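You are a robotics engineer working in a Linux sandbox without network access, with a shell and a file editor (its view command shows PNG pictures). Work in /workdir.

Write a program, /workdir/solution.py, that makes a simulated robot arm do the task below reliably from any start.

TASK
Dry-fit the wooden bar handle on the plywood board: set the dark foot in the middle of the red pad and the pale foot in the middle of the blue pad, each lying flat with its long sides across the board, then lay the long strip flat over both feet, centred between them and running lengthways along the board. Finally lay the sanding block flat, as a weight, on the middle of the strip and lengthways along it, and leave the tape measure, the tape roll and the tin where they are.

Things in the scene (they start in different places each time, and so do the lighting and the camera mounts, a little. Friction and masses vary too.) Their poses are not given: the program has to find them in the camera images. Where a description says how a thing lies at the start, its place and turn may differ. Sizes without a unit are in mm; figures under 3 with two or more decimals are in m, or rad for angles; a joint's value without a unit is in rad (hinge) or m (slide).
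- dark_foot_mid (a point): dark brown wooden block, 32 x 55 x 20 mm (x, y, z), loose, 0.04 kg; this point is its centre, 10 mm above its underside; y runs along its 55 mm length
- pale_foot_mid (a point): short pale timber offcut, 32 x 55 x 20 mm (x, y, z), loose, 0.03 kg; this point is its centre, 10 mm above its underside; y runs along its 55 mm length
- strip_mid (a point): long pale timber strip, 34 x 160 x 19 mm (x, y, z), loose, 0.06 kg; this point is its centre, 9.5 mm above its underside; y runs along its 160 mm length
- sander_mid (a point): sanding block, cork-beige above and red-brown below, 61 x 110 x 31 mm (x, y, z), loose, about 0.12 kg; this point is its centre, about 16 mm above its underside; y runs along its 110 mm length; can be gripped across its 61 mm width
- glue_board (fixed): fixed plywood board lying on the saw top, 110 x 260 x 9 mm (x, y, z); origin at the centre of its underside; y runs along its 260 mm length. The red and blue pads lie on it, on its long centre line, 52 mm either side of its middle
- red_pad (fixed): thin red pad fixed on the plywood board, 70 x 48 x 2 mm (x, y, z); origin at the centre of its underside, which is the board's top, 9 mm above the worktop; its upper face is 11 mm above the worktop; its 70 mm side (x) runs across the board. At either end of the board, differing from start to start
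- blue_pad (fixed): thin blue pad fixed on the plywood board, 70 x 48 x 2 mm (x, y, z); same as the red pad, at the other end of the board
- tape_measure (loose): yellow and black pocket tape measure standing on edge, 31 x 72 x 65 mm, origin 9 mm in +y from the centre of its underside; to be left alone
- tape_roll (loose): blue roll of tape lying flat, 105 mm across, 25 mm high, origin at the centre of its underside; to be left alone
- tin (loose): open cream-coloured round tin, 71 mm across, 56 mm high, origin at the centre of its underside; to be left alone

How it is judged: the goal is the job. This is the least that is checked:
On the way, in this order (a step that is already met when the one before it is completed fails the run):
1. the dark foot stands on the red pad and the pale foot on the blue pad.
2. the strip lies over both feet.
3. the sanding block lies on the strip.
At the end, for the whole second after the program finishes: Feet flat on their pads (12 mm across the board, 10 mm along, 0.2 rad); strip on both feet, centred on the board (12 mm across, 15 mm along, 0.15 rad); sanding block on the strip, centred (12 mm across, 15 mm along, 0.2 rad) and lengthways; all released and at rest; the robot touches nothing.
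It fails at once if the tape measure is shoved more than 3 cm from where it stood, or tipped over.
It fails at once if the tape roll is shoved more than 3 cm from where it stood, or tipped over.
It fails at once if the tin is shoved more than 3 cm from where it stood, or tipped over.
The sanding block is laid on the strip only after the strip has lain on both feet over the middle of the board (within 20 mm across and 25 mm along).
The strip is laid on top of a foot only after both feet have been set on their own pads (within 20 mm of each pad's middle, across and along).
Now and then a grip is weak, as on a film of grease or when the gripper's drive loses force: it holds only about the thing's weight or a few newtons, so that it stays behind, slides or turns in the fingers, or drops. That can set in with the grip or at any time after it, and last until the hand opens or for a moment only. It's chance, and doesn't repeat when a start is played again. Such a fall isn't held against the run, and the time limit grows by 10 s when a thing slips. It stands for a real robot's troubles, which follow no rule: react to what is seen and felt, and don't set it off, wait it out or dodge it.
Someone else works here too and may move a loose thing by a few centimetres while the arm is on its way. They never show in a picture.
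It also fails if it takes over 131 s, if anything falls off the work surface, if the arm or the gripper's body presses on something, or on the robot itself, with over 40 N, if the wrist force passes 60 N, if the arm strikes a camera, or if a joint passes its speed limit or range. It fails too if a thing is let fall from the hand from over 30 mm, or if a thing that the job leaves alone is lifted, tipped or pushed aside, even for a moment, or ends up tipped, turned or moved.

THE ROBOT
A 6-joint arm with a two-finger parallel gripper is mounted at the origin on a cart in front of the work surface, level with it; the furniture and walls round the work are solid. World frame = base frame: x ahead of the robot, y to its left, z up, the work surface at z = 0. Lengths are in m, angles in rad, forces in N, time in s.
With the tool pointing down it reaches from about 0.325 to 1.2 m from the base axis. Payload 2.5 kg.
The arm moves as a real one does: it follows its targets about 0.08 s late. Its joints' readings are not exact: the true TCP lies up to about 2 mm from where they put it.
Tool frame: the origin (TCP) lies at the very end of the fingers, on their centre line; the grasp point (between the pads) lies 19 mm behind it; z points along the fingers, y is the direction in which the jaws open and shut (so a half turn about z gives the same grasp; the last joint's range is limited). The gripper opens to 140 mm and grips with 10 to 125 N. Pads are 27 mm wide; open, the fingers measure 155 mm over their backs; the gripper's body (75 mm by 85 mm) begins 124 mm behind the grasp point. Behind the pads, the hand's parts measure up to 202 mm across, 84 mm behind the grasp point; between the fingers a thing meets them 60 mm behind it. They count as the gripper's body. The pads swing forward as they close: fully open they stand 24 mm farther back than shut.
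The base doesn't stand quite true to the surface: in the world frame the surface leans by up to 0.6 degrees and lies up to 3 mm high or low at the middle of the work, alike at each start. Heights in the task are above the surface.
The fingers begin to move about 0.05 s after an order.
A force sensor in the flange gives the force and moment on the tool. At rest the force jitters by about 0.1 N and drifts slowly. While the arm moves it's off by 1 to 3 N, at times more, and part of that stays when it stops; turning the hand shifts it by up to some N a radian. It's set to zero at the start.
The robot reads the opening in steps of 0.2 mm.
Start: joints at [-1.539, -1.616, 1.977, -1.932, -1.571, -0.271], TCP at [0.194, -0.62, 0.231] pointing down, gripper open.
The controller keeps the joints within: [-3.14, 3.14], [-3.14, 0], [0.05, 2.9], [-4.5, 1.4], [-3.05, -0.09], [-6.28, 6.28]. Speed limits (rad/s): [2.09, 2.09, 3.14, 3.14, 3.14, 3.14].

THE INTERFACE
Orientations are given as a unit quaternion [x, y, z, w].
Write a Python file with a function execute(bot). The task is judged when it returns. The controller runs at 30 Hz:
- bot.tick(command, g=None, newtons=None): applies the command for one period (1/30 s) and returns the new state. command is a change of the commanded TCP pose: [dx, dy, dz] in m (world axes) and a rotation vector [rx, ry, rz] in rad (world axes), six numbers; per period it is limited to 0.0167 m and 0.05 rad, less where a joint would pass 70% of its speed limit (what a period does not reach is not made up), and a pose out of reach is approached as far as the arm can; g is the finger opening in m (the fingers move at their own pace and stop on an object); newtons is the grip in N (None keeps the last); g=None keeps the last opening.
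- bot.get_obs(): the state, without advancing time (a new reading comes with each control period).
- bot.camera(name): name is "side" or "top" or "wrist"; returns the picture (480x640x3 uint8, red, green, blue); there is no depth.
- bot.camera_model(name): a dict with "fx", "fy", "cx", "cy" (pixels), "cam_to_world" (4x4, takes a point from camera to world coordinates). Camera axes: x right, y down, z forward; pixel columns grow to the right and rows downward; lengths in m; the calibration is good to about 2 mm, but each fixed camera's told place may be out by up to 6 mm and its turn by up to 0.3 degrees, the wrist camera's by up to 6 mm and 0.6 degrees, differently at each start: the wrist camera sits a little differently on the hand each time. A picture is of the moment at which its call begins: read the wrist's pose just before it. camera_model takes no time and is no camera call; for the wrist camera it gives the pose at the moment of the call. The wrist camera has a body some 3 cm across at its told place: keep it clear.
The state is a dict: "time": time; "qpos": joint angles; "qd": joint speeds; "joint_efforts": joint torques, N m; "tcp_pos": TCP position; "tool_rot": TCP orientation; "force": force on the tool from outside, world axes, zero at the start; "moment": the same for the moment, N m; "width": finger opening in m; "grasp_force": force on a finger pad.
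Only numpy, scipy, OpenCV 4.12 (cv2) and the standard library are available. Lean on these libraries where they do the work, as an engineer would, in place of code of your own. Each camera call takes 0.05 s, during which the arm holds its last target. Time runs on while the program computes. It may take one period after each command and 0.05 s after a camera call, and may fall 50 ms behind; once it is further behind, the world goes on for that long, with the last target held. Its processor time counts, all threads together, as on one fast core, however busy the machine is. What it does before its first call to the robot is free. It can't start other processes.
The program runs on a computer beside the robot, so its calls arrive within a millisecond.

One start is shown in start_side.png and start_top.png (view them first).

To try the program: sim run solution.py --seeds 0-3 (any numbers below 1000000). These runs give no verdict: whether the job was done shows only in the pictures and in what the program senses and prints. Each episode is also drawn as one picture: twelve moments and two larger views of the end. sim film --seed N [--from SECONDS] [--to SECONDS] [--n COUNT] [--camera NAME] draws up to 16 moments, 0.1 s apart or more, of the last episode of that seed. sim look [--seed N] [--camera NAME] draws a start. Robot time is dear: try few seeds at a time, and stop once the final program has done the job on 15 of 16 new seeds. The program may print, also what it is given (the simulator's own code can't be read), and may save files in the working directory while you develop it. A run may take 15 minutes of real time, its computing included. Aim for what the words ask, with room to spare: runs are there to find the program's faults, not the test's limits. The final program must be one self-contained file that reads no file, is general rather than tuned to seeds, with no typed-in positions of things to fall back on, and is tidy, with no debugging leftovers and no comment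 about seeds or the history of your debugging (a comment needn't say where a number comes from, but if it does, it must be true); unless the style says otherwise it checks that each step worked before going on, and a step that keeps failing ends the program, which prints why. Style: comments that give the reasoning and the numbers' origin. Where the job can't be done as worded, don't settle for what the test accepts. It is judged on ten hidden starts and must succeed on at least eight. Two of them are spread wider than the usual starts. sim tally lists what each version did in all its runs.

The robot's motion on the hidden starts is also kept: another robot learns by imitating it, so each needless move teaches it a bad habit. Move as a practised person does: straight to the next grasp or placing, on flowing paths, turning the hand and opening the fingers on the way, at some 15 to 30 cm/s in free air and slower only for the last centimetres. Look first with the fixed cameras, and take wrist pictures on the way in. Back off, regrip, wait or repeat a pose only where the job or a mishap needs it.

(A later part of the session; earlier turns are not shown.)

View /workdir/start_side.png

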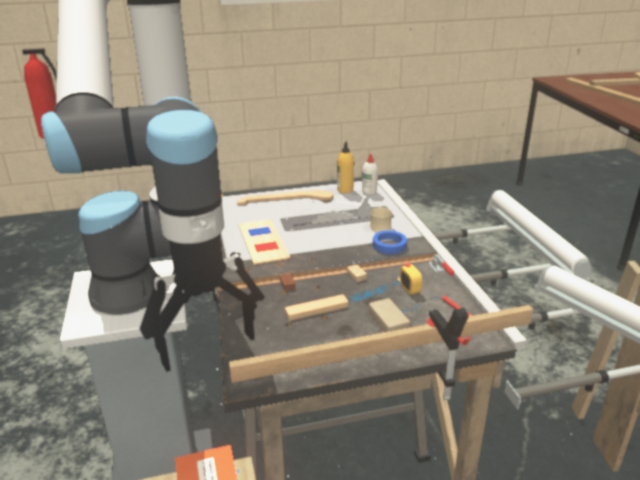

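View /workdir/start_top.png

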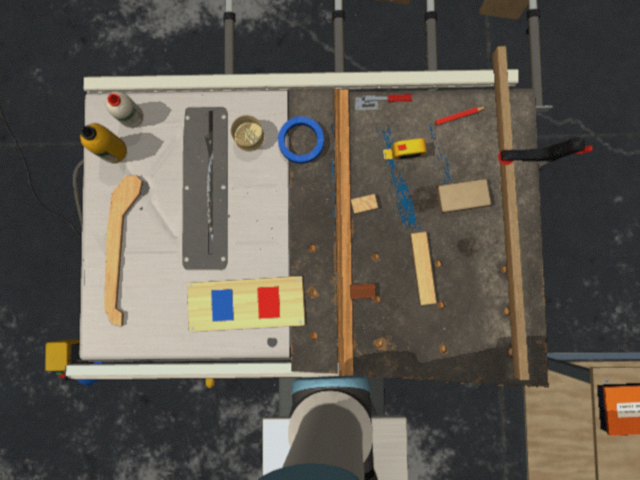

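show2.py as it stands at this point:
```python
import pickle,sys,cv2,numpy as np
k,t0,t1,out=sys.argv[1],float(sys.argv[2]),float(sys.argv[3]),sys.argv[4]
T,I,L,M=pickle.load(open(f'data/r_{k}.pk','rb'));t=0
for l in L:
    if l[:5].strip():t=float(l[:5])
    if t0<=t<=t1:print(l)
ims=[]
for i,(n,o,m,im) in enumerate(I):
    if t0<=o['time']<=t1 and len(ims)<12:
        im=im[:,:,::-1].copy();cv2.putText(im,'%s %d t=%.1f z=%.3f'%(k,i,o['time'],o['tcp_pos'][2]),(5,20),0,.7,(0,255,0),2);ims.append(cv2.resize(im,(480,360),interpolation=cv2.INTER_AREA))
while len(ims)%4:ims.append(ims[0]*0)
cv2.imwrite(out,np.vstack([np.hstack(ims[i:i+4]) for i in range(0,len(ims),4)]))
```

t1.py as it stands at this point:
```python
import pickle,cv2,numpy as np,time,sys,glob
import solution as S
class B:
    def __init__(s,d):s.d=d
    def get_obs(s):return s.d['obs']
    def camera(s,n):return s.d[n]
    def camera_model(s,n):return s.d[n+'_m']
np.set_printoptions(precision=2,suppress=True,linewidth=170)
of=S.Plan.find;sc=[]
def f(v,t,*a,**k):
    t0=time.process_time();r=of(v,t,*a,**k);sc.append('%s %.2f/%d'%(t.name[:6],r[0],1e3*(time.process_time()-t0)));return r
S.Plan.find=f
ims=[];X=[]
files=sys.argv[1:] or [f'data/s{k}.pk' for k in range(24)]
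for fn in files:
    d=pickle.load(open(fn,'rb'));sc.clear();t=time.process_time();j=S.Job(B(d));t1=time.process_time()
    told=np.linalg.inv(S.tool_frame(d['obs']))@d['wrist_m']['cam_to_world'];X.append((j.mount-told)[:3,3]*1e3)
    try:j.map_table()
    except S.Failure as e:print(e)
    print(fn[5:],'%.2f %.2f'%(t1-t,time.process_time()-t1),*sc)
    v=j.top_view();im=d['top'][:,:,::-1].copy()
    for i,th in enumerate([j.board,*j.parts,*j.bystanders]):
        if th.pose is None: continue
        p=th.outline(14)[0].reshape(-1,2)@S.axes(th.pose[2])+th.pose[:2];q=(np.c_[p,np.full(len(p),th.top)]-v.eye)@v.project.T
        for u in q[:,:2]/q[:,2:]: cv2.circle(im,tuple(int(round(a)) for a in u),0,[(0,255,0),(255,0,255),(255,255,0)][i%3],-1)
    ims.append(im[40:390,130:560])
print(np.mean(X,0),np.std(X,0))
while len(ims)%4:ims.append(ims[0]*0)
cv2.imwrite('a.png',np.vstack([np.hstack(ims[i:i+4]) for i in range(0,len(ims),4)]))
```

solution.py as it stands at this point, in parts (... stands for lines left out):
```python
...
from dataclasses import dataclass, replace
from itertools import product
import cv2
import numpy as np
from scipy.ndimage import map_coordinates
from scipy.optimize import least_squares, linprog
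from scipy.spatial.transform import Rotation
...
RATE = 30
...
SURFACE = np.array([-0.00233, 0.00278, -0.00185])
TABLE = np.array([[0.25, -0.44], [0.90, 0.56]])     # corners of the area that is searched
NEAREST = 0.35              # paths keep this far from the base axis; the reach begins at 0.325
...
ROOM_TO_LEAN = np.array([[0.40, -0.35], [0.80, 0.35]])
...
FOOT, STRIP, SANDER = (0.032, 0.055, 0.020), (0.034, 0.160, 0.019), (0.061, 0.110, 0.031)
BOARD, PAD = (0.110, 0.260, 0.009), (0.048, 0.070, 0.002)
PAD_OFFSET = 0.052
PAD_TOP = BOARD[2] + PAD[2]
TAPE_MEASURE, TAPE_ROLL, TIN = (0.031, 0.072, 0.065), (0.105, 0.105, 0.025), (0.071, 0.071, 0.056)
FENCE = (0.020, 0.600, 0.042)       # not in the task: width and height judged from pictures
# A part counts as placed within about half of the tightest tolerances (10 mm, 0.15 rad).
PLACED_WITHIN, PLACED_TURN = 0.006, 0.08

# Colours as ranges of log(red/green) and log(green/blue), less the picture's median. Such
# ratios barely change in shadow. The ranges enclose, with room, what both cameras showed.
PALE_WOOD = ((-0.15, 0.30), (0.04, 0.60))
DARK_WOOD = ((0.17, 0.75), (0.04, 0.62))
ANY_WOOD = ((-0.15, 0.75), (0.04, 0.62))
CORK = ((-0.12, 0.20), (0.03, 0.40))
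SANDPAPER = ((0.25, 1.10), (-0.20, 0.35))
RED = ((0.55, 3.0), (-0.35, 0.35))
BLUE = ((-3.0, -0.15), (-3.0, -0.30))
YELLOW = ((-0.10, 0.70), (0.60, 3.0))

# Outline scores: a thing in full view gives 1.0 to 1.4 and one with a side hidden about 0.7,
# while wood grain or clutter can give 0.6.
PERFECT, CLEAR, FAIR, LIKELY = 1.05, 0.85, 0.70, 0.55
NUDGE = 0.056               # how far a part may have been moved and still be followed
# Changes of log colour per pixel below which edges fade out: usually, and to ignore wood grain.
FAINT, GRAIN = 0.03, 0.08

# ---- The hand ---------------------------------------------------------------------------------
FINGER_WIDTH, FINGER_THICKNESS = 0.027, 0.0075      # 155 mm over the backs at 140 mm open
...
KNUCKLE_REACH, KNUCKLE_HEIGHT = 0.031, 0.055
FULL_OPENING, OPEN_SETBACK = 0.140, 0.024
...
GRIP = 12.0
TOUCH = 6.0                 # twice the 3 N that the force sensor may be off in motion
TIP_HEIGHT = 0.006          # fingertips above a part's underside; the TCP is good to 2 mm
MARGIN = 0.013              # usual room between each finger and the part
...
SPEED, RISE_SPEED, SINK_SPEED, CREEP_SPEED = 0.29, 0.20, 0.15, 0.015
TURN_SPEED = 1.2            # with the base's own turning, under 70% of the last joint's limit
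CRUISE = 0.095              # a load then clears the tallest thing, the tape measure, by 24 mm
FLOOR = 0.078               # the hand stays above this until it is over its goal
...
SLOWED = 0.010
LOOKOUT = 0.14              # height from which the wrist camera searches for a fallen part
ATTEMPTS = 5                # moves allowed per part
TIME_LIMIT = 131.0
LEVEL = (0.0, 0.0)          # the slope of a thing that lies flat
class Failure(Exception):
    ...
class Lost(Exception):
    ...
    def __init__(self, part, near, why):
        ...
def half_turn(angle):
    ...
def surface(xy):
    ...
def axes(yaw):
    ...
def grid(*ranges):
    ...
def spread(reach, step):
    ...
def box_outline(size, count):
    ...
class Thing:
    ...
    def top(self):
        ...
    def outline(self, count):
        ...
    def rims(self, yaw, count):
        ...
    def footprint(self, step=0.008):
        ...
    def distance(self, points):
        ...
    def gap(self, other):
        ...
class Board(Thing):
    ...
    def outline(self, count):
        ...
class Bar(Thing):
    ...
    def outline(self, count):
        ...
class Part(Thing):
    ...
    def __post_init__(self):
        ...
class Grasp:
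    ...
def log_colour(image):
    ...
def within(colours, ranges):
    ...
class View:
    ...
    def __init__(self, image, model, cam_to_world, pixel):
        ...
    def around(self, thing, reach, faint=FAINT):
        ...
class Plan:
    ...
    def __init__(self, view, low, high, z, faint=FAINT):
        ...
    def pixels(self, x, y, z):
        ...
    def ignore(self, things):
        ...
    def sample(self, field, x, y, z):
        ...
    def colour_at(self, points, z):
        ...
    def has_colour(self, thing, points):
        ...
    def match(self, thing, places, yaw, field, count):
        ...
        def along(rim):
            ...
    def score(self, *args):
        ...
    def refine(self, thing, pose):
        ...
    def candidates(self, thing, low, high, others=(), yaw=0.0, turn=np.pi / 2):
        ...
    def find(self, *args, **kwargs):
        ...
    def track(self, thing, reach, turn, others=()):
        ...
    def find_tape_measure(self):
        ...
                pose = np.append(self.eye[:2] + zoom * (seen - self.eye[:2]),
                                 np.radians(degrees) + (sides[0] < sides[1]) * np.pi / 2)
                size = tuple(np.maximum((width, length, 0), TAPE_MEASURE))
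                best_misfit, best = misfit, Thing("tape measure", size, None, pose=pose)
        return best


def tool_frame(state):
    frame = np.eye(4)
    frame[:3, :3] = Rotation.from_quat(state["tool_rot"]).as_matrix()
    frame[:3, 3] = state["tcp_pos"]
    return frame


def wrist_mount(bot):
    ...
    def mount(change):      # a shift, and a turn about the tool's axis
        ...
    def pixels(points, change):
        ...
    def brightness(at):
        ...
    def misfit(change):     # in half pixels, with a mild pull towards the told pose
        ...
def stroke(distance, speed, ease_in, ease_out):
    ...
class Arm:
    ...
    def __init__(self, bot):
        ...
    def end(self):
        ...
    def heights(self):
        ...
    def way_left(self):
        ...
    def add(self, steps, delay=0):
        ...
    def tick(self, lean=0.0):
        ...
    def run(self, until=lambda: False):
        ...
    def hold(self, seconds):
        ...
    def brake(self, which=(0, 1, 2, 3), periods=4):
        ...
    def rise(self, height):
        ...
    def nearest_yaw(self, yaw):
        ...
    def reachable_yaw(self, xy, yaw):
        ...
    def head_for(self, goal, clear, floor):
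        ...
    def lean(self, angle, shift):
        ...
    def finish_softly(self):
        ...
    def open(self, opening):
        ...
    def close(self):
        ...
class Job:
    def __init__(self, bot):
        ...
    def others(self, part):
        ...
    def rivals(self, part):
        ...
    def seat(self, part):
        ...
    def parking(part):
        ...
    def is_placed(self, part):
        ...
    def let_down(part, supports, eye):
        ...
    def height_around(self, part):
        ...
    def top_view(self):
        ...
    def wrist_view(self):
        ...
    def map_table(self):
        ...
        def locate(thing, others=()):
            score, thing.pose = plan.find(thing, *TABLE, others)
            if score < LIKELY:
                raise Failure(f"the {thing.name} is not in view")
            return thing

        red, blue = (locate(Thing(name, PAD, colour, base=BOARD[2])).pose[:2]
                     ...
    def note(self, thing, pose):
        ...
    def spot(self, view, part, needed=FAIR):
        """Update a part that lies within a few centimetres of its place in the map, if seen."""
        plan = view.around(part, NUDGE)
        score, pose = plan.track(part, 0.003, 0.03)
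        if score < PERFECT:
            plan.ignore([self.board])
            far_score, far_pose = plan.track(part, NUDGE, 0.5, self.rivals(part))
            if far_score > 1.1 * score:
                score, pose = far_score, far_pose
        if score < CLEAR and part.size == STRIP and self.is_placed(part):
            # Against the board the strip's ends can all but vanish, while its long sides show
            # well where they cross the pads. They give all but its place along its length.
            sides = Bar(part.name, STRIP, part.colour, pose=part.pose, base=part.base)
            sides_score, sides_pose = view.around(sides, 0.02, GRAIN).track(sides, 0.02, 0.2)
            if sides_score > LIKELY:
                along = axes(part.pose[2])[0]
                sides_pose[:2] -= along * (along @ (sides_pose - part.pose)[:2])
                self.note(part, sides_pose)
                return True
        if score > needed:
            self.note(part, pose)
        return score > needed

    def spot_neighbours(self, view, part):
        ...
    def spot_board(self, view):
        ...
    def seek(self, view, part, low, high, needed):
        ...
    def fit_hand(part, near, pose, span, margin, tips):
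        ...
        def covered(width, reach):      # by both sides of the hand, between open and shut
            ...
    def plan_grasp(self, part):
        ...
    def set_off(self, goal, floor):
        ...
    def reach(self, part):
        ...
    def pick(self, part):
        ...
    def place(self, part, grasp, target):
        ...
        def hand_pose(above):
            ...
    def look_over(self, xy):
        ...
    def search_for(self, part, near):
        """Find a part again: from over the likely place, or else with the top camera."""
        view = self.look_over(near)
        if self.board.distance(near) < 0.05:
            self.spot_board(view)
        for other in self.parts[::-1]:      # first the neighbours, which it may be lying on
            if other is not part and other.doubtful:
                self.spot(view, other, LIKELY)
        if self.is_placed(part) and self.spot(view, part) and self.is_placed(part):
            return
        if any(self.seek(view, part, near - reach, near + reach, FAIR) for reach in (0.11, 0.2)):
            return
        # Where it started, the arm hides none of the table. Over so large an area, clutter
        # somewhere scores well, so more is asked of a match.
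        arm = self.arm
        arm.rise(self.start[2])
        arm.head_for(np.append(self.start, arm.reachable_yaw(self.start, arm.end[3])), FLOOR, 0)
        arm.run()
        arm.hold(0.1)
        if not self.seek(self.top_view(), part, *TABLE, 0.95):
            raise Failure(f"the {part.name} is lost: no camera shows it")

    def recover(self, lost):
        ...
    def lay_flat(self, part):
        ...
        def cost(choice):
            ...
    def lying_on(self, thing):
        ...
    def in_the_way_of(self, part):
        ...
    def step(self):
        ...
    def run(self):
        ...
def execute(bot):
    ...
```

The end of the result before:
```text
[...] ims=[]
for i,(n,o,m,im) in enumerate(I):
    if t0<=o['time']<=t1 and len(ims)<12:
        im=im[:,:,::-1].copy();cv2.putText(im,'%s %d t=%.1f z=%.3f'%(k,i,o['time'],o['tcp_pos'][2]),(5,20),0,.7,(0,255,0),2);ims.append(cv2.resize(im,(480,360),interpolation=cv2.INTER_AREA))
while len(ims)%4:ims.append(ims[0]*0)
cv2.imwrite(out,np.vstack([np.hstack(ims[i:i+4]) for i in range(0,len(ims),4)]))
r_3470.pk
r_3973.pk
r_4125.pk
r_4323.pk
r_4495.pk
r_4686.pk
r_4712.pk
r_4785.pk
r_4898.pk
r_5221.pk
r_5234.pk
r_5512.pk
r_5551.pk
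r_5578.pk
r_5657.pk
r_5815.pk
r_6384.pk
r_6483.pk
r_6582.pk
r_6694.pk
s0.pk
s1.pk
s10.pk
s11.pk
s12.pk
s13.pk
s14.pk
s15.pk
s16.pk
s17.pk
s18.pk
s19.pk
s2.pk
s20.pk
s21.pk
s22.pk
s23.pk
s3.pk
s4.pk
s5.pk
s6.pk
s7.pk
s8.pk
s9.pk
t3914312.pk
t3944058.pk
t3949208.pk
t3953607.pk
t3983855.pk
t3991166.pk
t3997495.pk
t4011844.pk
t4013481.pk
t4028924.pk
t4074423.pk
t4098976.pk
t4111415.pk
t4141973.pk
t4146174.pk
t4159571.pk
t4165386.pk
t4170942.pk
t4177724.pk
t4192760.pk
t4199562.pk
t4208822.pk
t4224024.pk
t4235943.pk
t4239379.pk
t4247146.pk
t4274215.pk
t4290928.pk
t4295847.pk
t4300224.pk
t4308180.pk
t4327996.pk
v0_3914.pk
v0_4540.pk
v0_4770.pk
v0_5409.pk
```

```bash
cd /workdir && cp solution.py sol_v95.py && python3 - <<'E'
exec(open('ed.py').read())
rep('''# ratios barely change in shadow. The ranges enclose, with room, what both cameras showed.
PALE_WOOD = ((-0.15, 0.30), (0.04, 0.60))
DARK_WOOD = ((0.17, 0.75), (0.04, 0.62))
ANY_WOOD = ((-0.15, 0.75), (0.04, 0.62))
''','''# ratios barely change in shadow, though glare greys a dark thing. The ranges enclose, with room,
# what both cameras showed.
PALE_WOOD = ((-0.15, 0.30), (0.04, 0.60))
DARK_WOOD = ((0.04, 0.75), (-0.08, 0.62))
ANY_WOOD = ((-0.15, 0.75), (0.04, 0.62))
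''')
rep('''            score, thing.pose = plan.find(thing, *TABLE, others)
            if score < LIKELY:
''','''            score, thing.pose = plan.find(thing, *TABLE, others)
            if score < CLEAR and thing.size != PAD:     # the pads differ only in colour
                score, thing.pose = by_shape(score, thing.pose, plan.find(
                    replace(thing, colour=None), *TABLE, others))
            if score < LIKELY:
''')
rep('''                score, pose = far_score, far_pose
        if score < CLEAR and part.size == STRIP''','''                score, pose = far_score, far_pose
        if score < CLEAR:
            score, pose = by_shape(score, pose, plan.track(
                replace(part, colour=None), NUDGE, 0.5, self.rivals(part)))
        if score < CLEAR and part.size == STRIP''')
rep('''def tool_frame(state):''','''def by_shape(score, pose, colourless):
    """Prefer a match made without regard to colour if it is beyond doubt: glare can wash out a hue."""
    return colourless if colourless[0] > CERTAIN else (score, pose)


def tool_frame(state):''')
save()
E
grep -n "PERFECT, CLEAR" solution.py; python3 show2.py 4898 0 12 a.png
```

```text
57:PERFECT, CLEAR, FAIR, LIKELY = 1.05, 0.85, 0.70, 0.55
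  3.0 dark foot     r 3 s0.00 None
  3.0 dark foot     r56 s0.00 None
  3.1 dark foot     r 3 s0.00 None
  3.1 dark foot     r56 s0.00 None
  4.0 dark foot     r 8 s0.65 [0. 0. 0.]
  4.0 dark foot     r 8 s0.65 [ -2.7   0.  -21.7]
  4.0 dark foot     r 8 s0.64 [ -2.7  -2.2 -15.8]
  4.0 dark foot     r 8 s0.65 [-0.4 -0.4 49.2]
  4.0 dark foot     r 8 s0.65 [-1.4 -8.9 70.8]
  4.0 dark foot     r 8 s0.73 [0. 0. 0.]
  4.1 dark foot     r 8 s0.74 [-0.4  8.4 60. ]
  4.1 dark foot     r 8 s0.73 [ 9.3 -0.9 70.8]
  4.1 dark foot     r 8 s0.73 [-4.  -2.2 27.5]
  4.1 dark foot     r 8 s0.73 [-3.5  8.9 70.8]
  4.1 dark foot     r 8 s0.73 [-3.1 -0.9 60. ]
  4.1 dark foot     r 8 s0.74 [-2.7  8.9 81.7]
  4.2 dark foot     r 8 s0.61 [ 0.   0.  21.7]
  4.2 dark foot     r 8 s0.55 [0.  0.  5.8]
  4.2 dark foot     r 8 s0.49 [0. 0. 0.]
  4.3 dark foot     r 8 s0.61 [-0.9  0.  15.8]
  4.3 dark foot     r 8 s0.48 [ 3.1 -5.7 38.3]
  4.3 dark foot     r 8 s0.55 [-0.9  5.3 70.8]
  4.3 dark foot     r 8 s0.61 [ -0.9   0.  -10.8]
  4.3 dark foot     r 8 s0.49 [  1.8  -3.6 -65. ]
  4.4 dark foot     r 8 s0.62 [  -3.5   -6.6 -103.3]
  4.4 dark foot     r 8 s0.64 [0. 0. 0.]
  4.4 dark foot     r 8 s0.54 [-1.9 -3.5 70.8]
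  4.5 dark foot     r 8 s0.63 [ -2.7  -2.2 -10.8]
  4.5 dark foot     r 8 s0.59 [-5.8 -6.6 60. ]
  4.5 dark foot     r 8 s0.64 [ -0.9   0.  -10.8]
  4.5 dark foot     r 8 s0.59 [-4.  -8.  70.8]
  4.6 dark foot     r 8 s0.64 [ -1.8  -0.9 -49.2]
  4.6 dark foot     r 8 s0.58 [-4.5 -7.1 27.5]
  4.6 dark foot     r 8 s0.58 [-0.9 -0.9 60. ]
  4.6 dark foot     r 8 s0.72 [0. 0. 0.]
  4.6 dark foot     r 8 s0.64 [0. 0. 0.]
  4.6 dark foot     r 8 s0.72 [ 0.4  8.4 49.2]
  4.6 dark foot     r 8 s0.63 [ 1.8  8.9 43.3]
  4.7 dark foot     r 8 s0.64 [-3.5 -0.9 81.7]
  4.7 dark foot     r 8 s0.72 [-2.7 -2.2 21.7]
  4.7 dark foot     r 8 s0.72 [-2.7  9.3 21.7]
  4.7 dark foot     r 8 s0.64 [ -0.9   8.9 -16.7]
  4.7 dark foot     r 8 s0.72 [-1.3  0.4 10.8]
  4.7 dark foot     r 8 s0.63 [-0.4  0.4  0. ]
  4.8 dark foot     r 8 s0.64 [ 0.9  8.9 43.3]
  4.8 dark foot     r 8 s0.72 [-0.9  8.9 81.7]
  4.8 dark foot     r 8 s0.72 [-2.2 -0.4 49.2]
  4.9 dark foot     r 8 s0.64 [-2.7 -0.9 81.7]
  4.9 dark foot     r 8 s0.72 [-2.7  8.9 43.3]
  4.9 dark foot     r 8 s0.64 [-1.7  8.9 21.7]
  4.9 dark foot     r 8 s0.58 [-0.4  0.   5.8]
  4.9 dark foot     r 8 s0.58 [  0.   -1.3 103.3]
  4.9 dark foot     r 8 s0.62 [ 0.4 -0.4 43.3]
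  5.0 dark foot     r 8 s0.58 [-3.5 -9.7  5. ]
  5.0 dark foot     r 8 s0.57 [  0.9   2.2 146.7]
  5.0 dark foot     r 8 s0.55 [-3.2 -4.5 86.7]
  5.0 dark foot     r 8 s0.58 [ -3.1   0.4 -49.2]
  5.0 dark foot     r 8 s0.56 [-0.9 -0.5 26.7]
  5.1 dark foot     r 8 s0.58 [  0.4   0.  114.2]
  5.1 dark foot     r 8 s0.54 [  4.   10.2 146.7]
  5.1 dark foot     r 8 s0.57 [-3.6 -5.4 26.7]
  5.1 dark foot     r 8 s0.58 [  0.4   1.3 146.7]
  5.1 dark foot     r 8 s0.53 [  3.5   7.9 135.8]
  5.1 dark foot     r 8 s0.56 [-3.2 -4.5 26.7]
  5.2 dark foot     r 8 s0.62 [ -1.3   0.4 -43.3]
  7.9 dark foot     r 8 s1.24 [ 0.  0. 10.]
  7.9 dark foot     r 8 s1.24 [  0.    0.  126.7]
  8.0 dark foot     r 8 s0.81 [ 0.   0.7 26.7]
  8.0 dark foot     r 8 s1.24 [ 1.3 -1.3  0. ]
  8.1 dark foot     r 8 s0.82 [  0.7   0.7 -33.3]
  8.1 dark foot     r 8 s1.24 [  1.3  -1.3 110. ]
  8.1 dark foot     r 8 s0.82 [-8.7  0.7  0. ]
  8.1 dark foot     r 8 s1.23 [ 1.3 -1.3  0. ]
  8.1 dark foot     r 8 s1.23 [  1.3  -1.3 110. ]
  8.1 dark foot     r 8 s0.81 [0. 0. 0.]
  8.2 dark foot     r 8 s1.24 [ 1.3 -1.3  0. ]
  8.2 dark foot     r 8 s1.24 [  1.3  -1.3 126.7]
  8.2 dark foot     r 8 s1.24 [-0.7  0.   0. ]
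```

```bash
cd /workdir && cp sol_v95.py solution.py && python3 - <<'E'
exec(open('ed.py').read())
rep('''# ratios barely change in shadow. The ranges enclose, with room, what both cameras showed.
PALE_WOOD = ((-0.15, 0.30), (0.04, 0.60))
DARK_WOOD = ((0.17, 0.75), (0.04, 0.62))
ANY_WOOD = ((-0.15, 0.75), (0.04, 0.62))
''','''# ratios barely change in shadow, though glare greys a dark thing. The ranges enclose, with room,
# what both cameras showed.
PALE_WOOD = ((-0.15, 0.30), (0.04, 0.60))
DARK_WOOD = ((0.04, 0.75), (-0.08, 0.62))
ANY_WOOD = ((-0.15, 0.75), (0.04, 0.62))
''')
rep('PERFECT, CLEAR, FAIR, LIKELY = 1.05, 0.85, 0.70, 0.55','PERFECT, CERTAIN, CLEAR, FAIR, LIKELY = 1.05, 0.95, 0.85, 0.70, 0.55')
rep('*TABLE, 0.95):','*TABLE, CERTAIN):')
rep('''            score, thing.pose = plan.find(thing, *TABLE, others)
            if score < LIKELY:
''','''            def search(target):
                return plan.find(target, *TABLE, others)

            # The pads have nothing but their colours to tell them apart.
            score, thing.pose = search(thing) if thing.size == PAD else despite_glare(search, thing)
            if score < LIKELY:
''')
rep('''            far_score, far_pose = plan.track(part, NUDGE, 0.5, self.rivals(part))
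''','''            far_score, far_pose = despite_glare(
                lambda target: plan.track(target, NUDGE, 0.5, self.rivals(part)), part)
''')
rep('''def tool_frame(state):''','''def despite_glare(search, thing):
    """Run a search, and if it finds nothing clear, take an unmistakable outline of any colour."""
    match = search(thing)
    if match[0] < CLEAR:
        any_colour = search(replace(thing, colour=None))
        if any_colour[0] > CERTAIN:
            return any_colour
    return match


def tool_frame(state):''')
save()
E
awk 'length>100' solution.py; export OMP_NUM_THREADS=1; python3 t1.py data/s*.pk data/t*.pk | cut -c1-200
python3 - <<'E'
import pickle,numpy as np,time,solution as S
T,I,L,M=pickle.load(open('data/r_4898.pk','rb'))
class B:
    def __init__(s,I):s.I=I;s.k=0
    def get_obs(s):return s.I[s.k][1]
    def camera_model(s,n):return s.I[s.k][2]
    def camera(s,n):s.k+=1;return s.I[s.k-1][3]
for col in (S.DARK_WOOD,((0.5,.75),(.3,.6))):
  for i in range(2,len(I)):
    if I[i][0]!='wrist':continue
    b=B(I);j=S.Job(b);j.map_table();b.k=i;v=j.wrist_view();p=j.parts[0];p.colour=col;q=p.pose.copy();t=time.process_time();ok=j.spot(v,p)
    print(i,round(I[i][1]['tcp_pos'][2],3),ok,np.round((p.pose-q)*1e3,1),round(time.process_time()-t,3))
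E
```

```text
s0.pk 0.04 0.75 red pa 1.22/36 blue p 1.23/36 tape r 1.31/111 tin 1.13/35 fence 1.31/14 strip 1.34/169 sandin 1.30/134 first  1.33/84 second 1.16/85
s1.pk 0.03 0.77 red pa 1.32/40 blue p 1.30/42 tape r 1.34/116 tin 1.12/35 fence 1.33/18 strip 1.26/176 sandin 1.24/137 first  1.35/79 second 1.34/86
s10.pk 0.03 0.76 red pa 1.27/34 blue p 1.29/36 tape r 1.31/94 tin 1.09/51 fence 1.24/14 strip 1.11/176 sandin 1.25/134 first  1.28/91 second 1.24/93
s11.pk 0.03 0.79 red pa 1.21/35 blue p 1.25/40 tape r 1.34/124 tin 1.16/40 fence 1.29/18 strip 1.24/192 sandin 1.31/131 first  1.34/87 second 1.25/80
s12.pk 0.03 0.77 red pa 1.33/36 blue p 1.36/38 tape r 1.32/110 tin 1.19/37 fence 1.28/15 strip 1.33/175 sandin 1.19/137 first  1.32/91 second 1.24/92
s13.pk 0.03 0.67 red pa 1.39/31 blue p 1.37/31 tape r 1.35/95 tin 1.14/32 fence 1.29/13 strip 1.40/154 sandin 1.24/125 first  1.25/77 second 1.25/74
s14.pk 0.03 0.76 red pa 1.31/34 blue p 1.28/41 tape r 1.32/109 tin 1.17/35 fence 1.30/14 strip 1.23/166 sandin 1.28/139 first  1.36/91 second 1.24/94
s15.pk 0.03 0.88 red pa 1.27/39 blue p 1.28/42 tape r 1.34/110 tin 1.09/67 fence 1.19/15 strip 1.35/202 sandin 1.23/151 first  1.39/109 second 1.26/106
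s16.pk 0.03 0.78 red pa 1.35/38 blue p 1.38/39 tape r 1.29/105 tin 1.09/44 fence 1.27/15 strip 1.35/178 sandin 1.19/144 first  1.33/84 second 1.26/89
s17.pk 0.03 0.85 red pa 1.36/34 blue p 1.40/36 tape r 1.29/96 tin 1.15/59 fence 1.21/14 strip 1.33/196 sandin 1.26/156 first  1.29/108 second 1.24/111
s18.pk 0.03 0.80 red pa 1.23/35 blue p 1.29/39 tape r 1.29/103 tin 1.11/37 fence 1.28/16 strip 1.36/172 sandin 1.12/152 first  1.29/98 second 1.26/103
s19.pk 0.03 0.73 red pa 1.29/37 blue p 1.35/35 tape r 1.31/102 tin 1.12/33 fence 1.26/16 strip 1.38/160 sandin 1.28/129 first  1.29/90 second 1.18/84
s2.pk 0.03 0.75 red pa 1.34/39 blue p 1.37/41 tape r 1.32/106 tin 1.13/36 fence 1.31/13 strip 1.29/184 sandin 1.26/125 first  1.36/83 second 1.29/82
s20.pk 0.03 0.81 red pa 1.18/40 blue p 1.21/37 tape r 1.35/117 tin 1.22/38 fence 1.28/18 strip 1.26/193 sandin 1.24/140 first  1.25/88 second 1.10/93
s21.pk 0.03 0.77 red pa 1.34/40 blue p 1.40/38 tape r 1.33/103 tin 1.17/39 fence 1.26/16 strip 1.31/175 sandin 1.29/140 first  1.34/95 second 1.27/86
s22.pk 0.03 0.85 red pa 1.32/41 blue p 1.37/40 tape r 1.34/101 tin 1.07/71 fence 1.24/18 strip 1.34/182 sandin 1.31/139 first  1.30/109 second 1.28/108
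s23.pk 0.03 0.74 red pa 1.15/41 blue p 1.20/37 tape r 1.33/96 tin 1.19/35 fence 1.37/17 strip 1.29/173 sandin 1.20/137 first  1.33/82 second 1.31/82
s3.pk 0.03 0.92 red pa 1.23/40 blue p 1.32/44 tape r 1.31/107 tin 1.08/66 fence 1.18/14 strip 1.33/196 sandin 1.30/164 first  1.30/114 second 1.28/125
s4.pk 0.03 0.92 red pa 1.29/36 blue p 1.30/37 tape r 1.31/101 tin 1.05/67 fence 1.23/16 strip 1.28/207 sandin 1.18/162 first  1.31/123 second 1.27/126
s5.pk 0.03 0.76 red pa 1.28/36 blue p 1.34/39 tape r 1.33/93 tin 1.13/36 fence 1.34/16 strip 1.25/189 sandin 1.28/144 first  1.27/79 second 1.23/80
s6.pk 0.03 0.96 red pa 1.35/34 blue p 1.39/45 tape r 1.32/109 tin 1.09/68 fence 1.26/21 strip 1.27/215 sandin 1.22/184 first  1.34/129 second 1.32/114
s7.pk 0.03 0.87 red pa 1.33/38 blue p 1.35/34 tape r 1.31/98 tin 1.12/62 fence 1.22/13 strip 1.29/211 sandin 1.24/160 first  1.30/104 second 1.24/110
s8.pk 0.03 0.86 red pa 1.33/36 blue p 1.31/40 tape r 1.34/114 tin 1.14/58 fence 1.25/15 strip 1.34/178 sandin 1.25/151 first  1.28/113 second 1.16/110
s9.pk 0.03 0.92 red pa 1.26/34 blue p 1.35/33 tape r 1.34/98 tin 1.12/63 fence 1.29/14 strip 1.34/198 sandin 1.28/174 first  1.31/129 second 1.29/134
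t3914312.pk 0.03 0.91 red pa 1.33/36 blue p 1.40/34 tape r 1.31/120 tin 1.08/65 fence 1.22/15 strip 1.33/203 sandin 1.20/155 first  1.28/121 second 1.22/119
t3944058.pk 0.03 0.79 red pa 1.23/38 blue p 1.28/40 tape r 1.32/109 tin 1.11/39 fence 1.25/16 strip 1.35/179 sandin 1.20/143 first  1.31/92 second 1.27/85
t3949208.pk 0.03 0.90 red pa 1.26/35 blue p 1.32/37 tape r 1.33/105 tin 1.11/62 fence 1.25/16 strip 1.31/207 sandin 1.28/168 first  1.23/118 second 1.22/113
t3953607.pk 0.03 0.85 red pa 1.21/36 blue p 1.20/39 tape r 1.37/113 tin 1.23/44 fence 1.26/17 strip 1.28/200 sandin 1.23/156 first  1.31/96 second 1.29/97
t3983855.pk 0.03 0.78 red pa 1.28/37 blue p 1.24/41 tape r 1.32/109 tin 1.19/37 fence 1.29/17 strip 1.33/190 sandin 1.20/131 first  1.36/83 second 1.30/86
t3991166.pk 0.03 0.73 red pa 1.30/34 blue p 1.30/27 tape r 1.35/99 tin 1.11/34 fence 1.31/16 strip 1.30/167 sandin 1.24/127 first  1.28/90 second 1.23/90
t3997495.pk 0.03 1.04 red pa 1.27/38 blue p 1.39/42 tape r 1.30/108 tin 1.13/73 fence 1.21/16 strip 1.28/226 sandin 1.22/218 first  1.37/142 second 1.29/135
t4011844.pk 0.03 0.96 red pa 1.38/36 blue p 1.40/38 tape r 1.31/109 tin 1.15/73 fence 1.26/16 strip 1.31/214 sandin 1.25/179 first  1.30/125 second 1.21/128
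t4013481.pk 0.03 0.90 red pa 1.35/34 blue p 1.33/38 tape r 1.34/105 tin 1.20/69 fence 1.30/21 strip 1.28/206 sandin 1.27/163 first  1.31/107 second 1.29/116
t4028924.pk 0.03 0.72 red pa 1.31/30 blue p 1.31/35 tape r 1.31/102 tin 1.16/36 fence 1.30/13 strip 1.33/169 sandin 1.29/129 first  1.25/84 second 1.24/82
t4074423.pk 0.03 0.68 red pa 1.29/32 blue p 1.35/33 tape r 1.31/95 tin 1.10/32 fence 1.25/12 strip 1.34/158 sandin 1.20/122 first  1.36/81 second 1.27/79
t4098976.pk 0.03 0.75 red pa 1.25/30 blue p 1.28/35 tape r 1.32/100 tin 1.11/37 fence 1.28/14 strip 1.24/179 sandin 1.25/142 first  1.31/84 second 1.29/90
t4111415.pk 0.03 0.78 red pa 1.28/36 blue p 1.28/39 tape r 1.32/116 tin 1.12/47 fence 1.27/14 strip 1.31/156 sandin 1.23/133 first  1.30/96 second 1.22/98
t4141973.pk 0.03 0.84 red pa 1.33/39 blue p 1.36/37 tape r 1.34/116 tin 1.16/47 fence 1.26/20 strip 1.34/174 sandin 1.20/150 first  1.30/106 second 1.29/104
t4146174.pk 0.03 0.83 red pa 1.21/40 blue p 1.27/35 tape r 1.34/119 tin 1.24/41 fence 1.26/15 strip 1.34/198 sandin 1.09/151 first  1.28/101 second 1.25/93
t4159571.pk 0.03 0.93 red pa 1.37/34 blue p 1.40/40 tape r 1.32/113 tin 1.13/62 fence 1.24/17 strip 1.38/205 sandin 1.20/172 first  1.34/125 second 1.24/117
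t4165386.pk 0.03 0.89 red pa 1.31/37 blue p 1.34/39 tape r 1.30/102 tin 1.08/67 fence 1.26/18 strip 1.28/199 sandin 1.27/155 first  1.31/114 second 1.31/118
t4170942.pk 0.03 0.94 red pa 1.31/40 blue p 1.36/38 tape r 1.34/105 tin 1.12/67 fence 1.27/19 strip 1.35/202 sandin 1.23/166 first  1.27/125 second 1.26/132
t4177724.pk 0.03 0.78 red pa 1.36/41 blue p 1.29/45 tape r 1.35/103 tin 1.11/38 fence 1.31/20 strip 1.32/170 sandin 1.26/138 first  1.27/89 second 1.25/93
t4192760.pk 0.03 0.79 red pa 1.33/38 blue p 1.34/39 tape r 1.36/112 tin 1.22/34 fence 1.29/14 strip 1.22/174 sandin 1.24/138 first  1.34/95 second 1.31/96
t4199562.pk 0.03 0.76 red pa 1.19/34 blue p 1.25/36 tape r 1.29/120 tin 1.23/41 fence 1.31/16 strip 1.29/166 sandin 1.26/126 first  1.35/91 second 1.29/90
t4208822.pk 0.03 0.78 red pa 1.25/40 blue p 1.21/40 tape r 1.35/105 tin 1.15/38 fence 1.30/14 strip 1.26/181 sandin 1.35/138 first  1.22/87 second 1.19/91
t4224024.pk 0.03 0.83 red pa 1.37/39 blue p 1.39/40 tape r 1.31/109 tin 1.14/46 fence 1.28/19 strip 1.32/198 sandin 1.11/142 first  1.36/97 second 1.23/94
t4235943.pk 0.03 0.93 red pa 1.32/36 blue p 1.34/35 tape r 1.35/99 tin 1.09/64 fence 1.24/15 strip 1.29/218 sandin 1.17/165 first  1.41/131 second 1.29/125
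t4239379.pk 0.03 0.82 red pa 1.24/32 blue p 1.28/36 tape r 1.33/105 tin 1.13/68 fence 1.21/14 strip 1.29/193 sandin 1.22/137 first  1.28/98 second 1.27/97
t4247146.pk 0.02 0.62 red pa 1.32/23 blue p 1.37/28 tape r 1.33/87 tin 1.14/33 fence 1.25/12 strip 1.35/143 sandin 1.16/114 first  1.28/73 second 1.28/74
t4274215.pk 0.03 0.78 red pa 1.25/31 blue p 1.31/42 tape r 1.35/108 tin 1.08/40 fence 1.26/17 strip 1.37/179 sandin 1.29/143 first  1.29/88 second 1.26/87
t4290928.pk 0.03 1.04 red pa 1.36/34 blue p 1.40/38 tape r 1.30/103 tin 1.12/73 fence 1.23/18 strip 1.28/247 sandin 1.18/206 first  1.35/140 second 1.25/135
t4295847.pk 0.03 0.87 red pa 1.39/35 blue p 1.40/40 tape r 1.33/113 tin 1.15/73 fence 1.22/14 strip 1.26/208 sandin 1.25/143 first  1.35/102 second 1.32/102
t4300224.pk 0.03 0.79 red pa 1.39/40 blue p 1.39/38 tape r 1.29/117 tin 1.06/43 fence 1.28/17 strip 1.37/164 sandin 1.27/134 first  1.25/95 second 1.21/91
t4308180.pk 0.03 0.79 red pa 1.23/39 blue p 1.23/41 tape r 1.34/108 tin 1.18/38 fence 1.29/15 strip 1.33/179 sandin 1.22/153 first  1.35/83 second 1.29/93
t4327996.pk 0.03 0.78 red pa 1.26/30 blue p 1.27/35 tape r 1.34/104 tin 1.15/41 fence 1.31/18 strip 1.27/182 sandin 1.25/141 first  1.32/90 second 1.27/97
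[-0.27  0.56 -0.37] [2.51 2.89 2.62]
2 0.101 True [13.4 -4.9  0. ] 0.031
3 0.085 True [12.5 -4.4  0. ] 0.028
4 0.14 True [12.5 -4.4 10.8] 0.023
2 0.101 True [13.4 -4.9  0. ] 0.029
3 0.085 True [12.5 -4.4  0. ] 0.027
4 0.14 True [12.5 -4.4 10.8] 0.028
```

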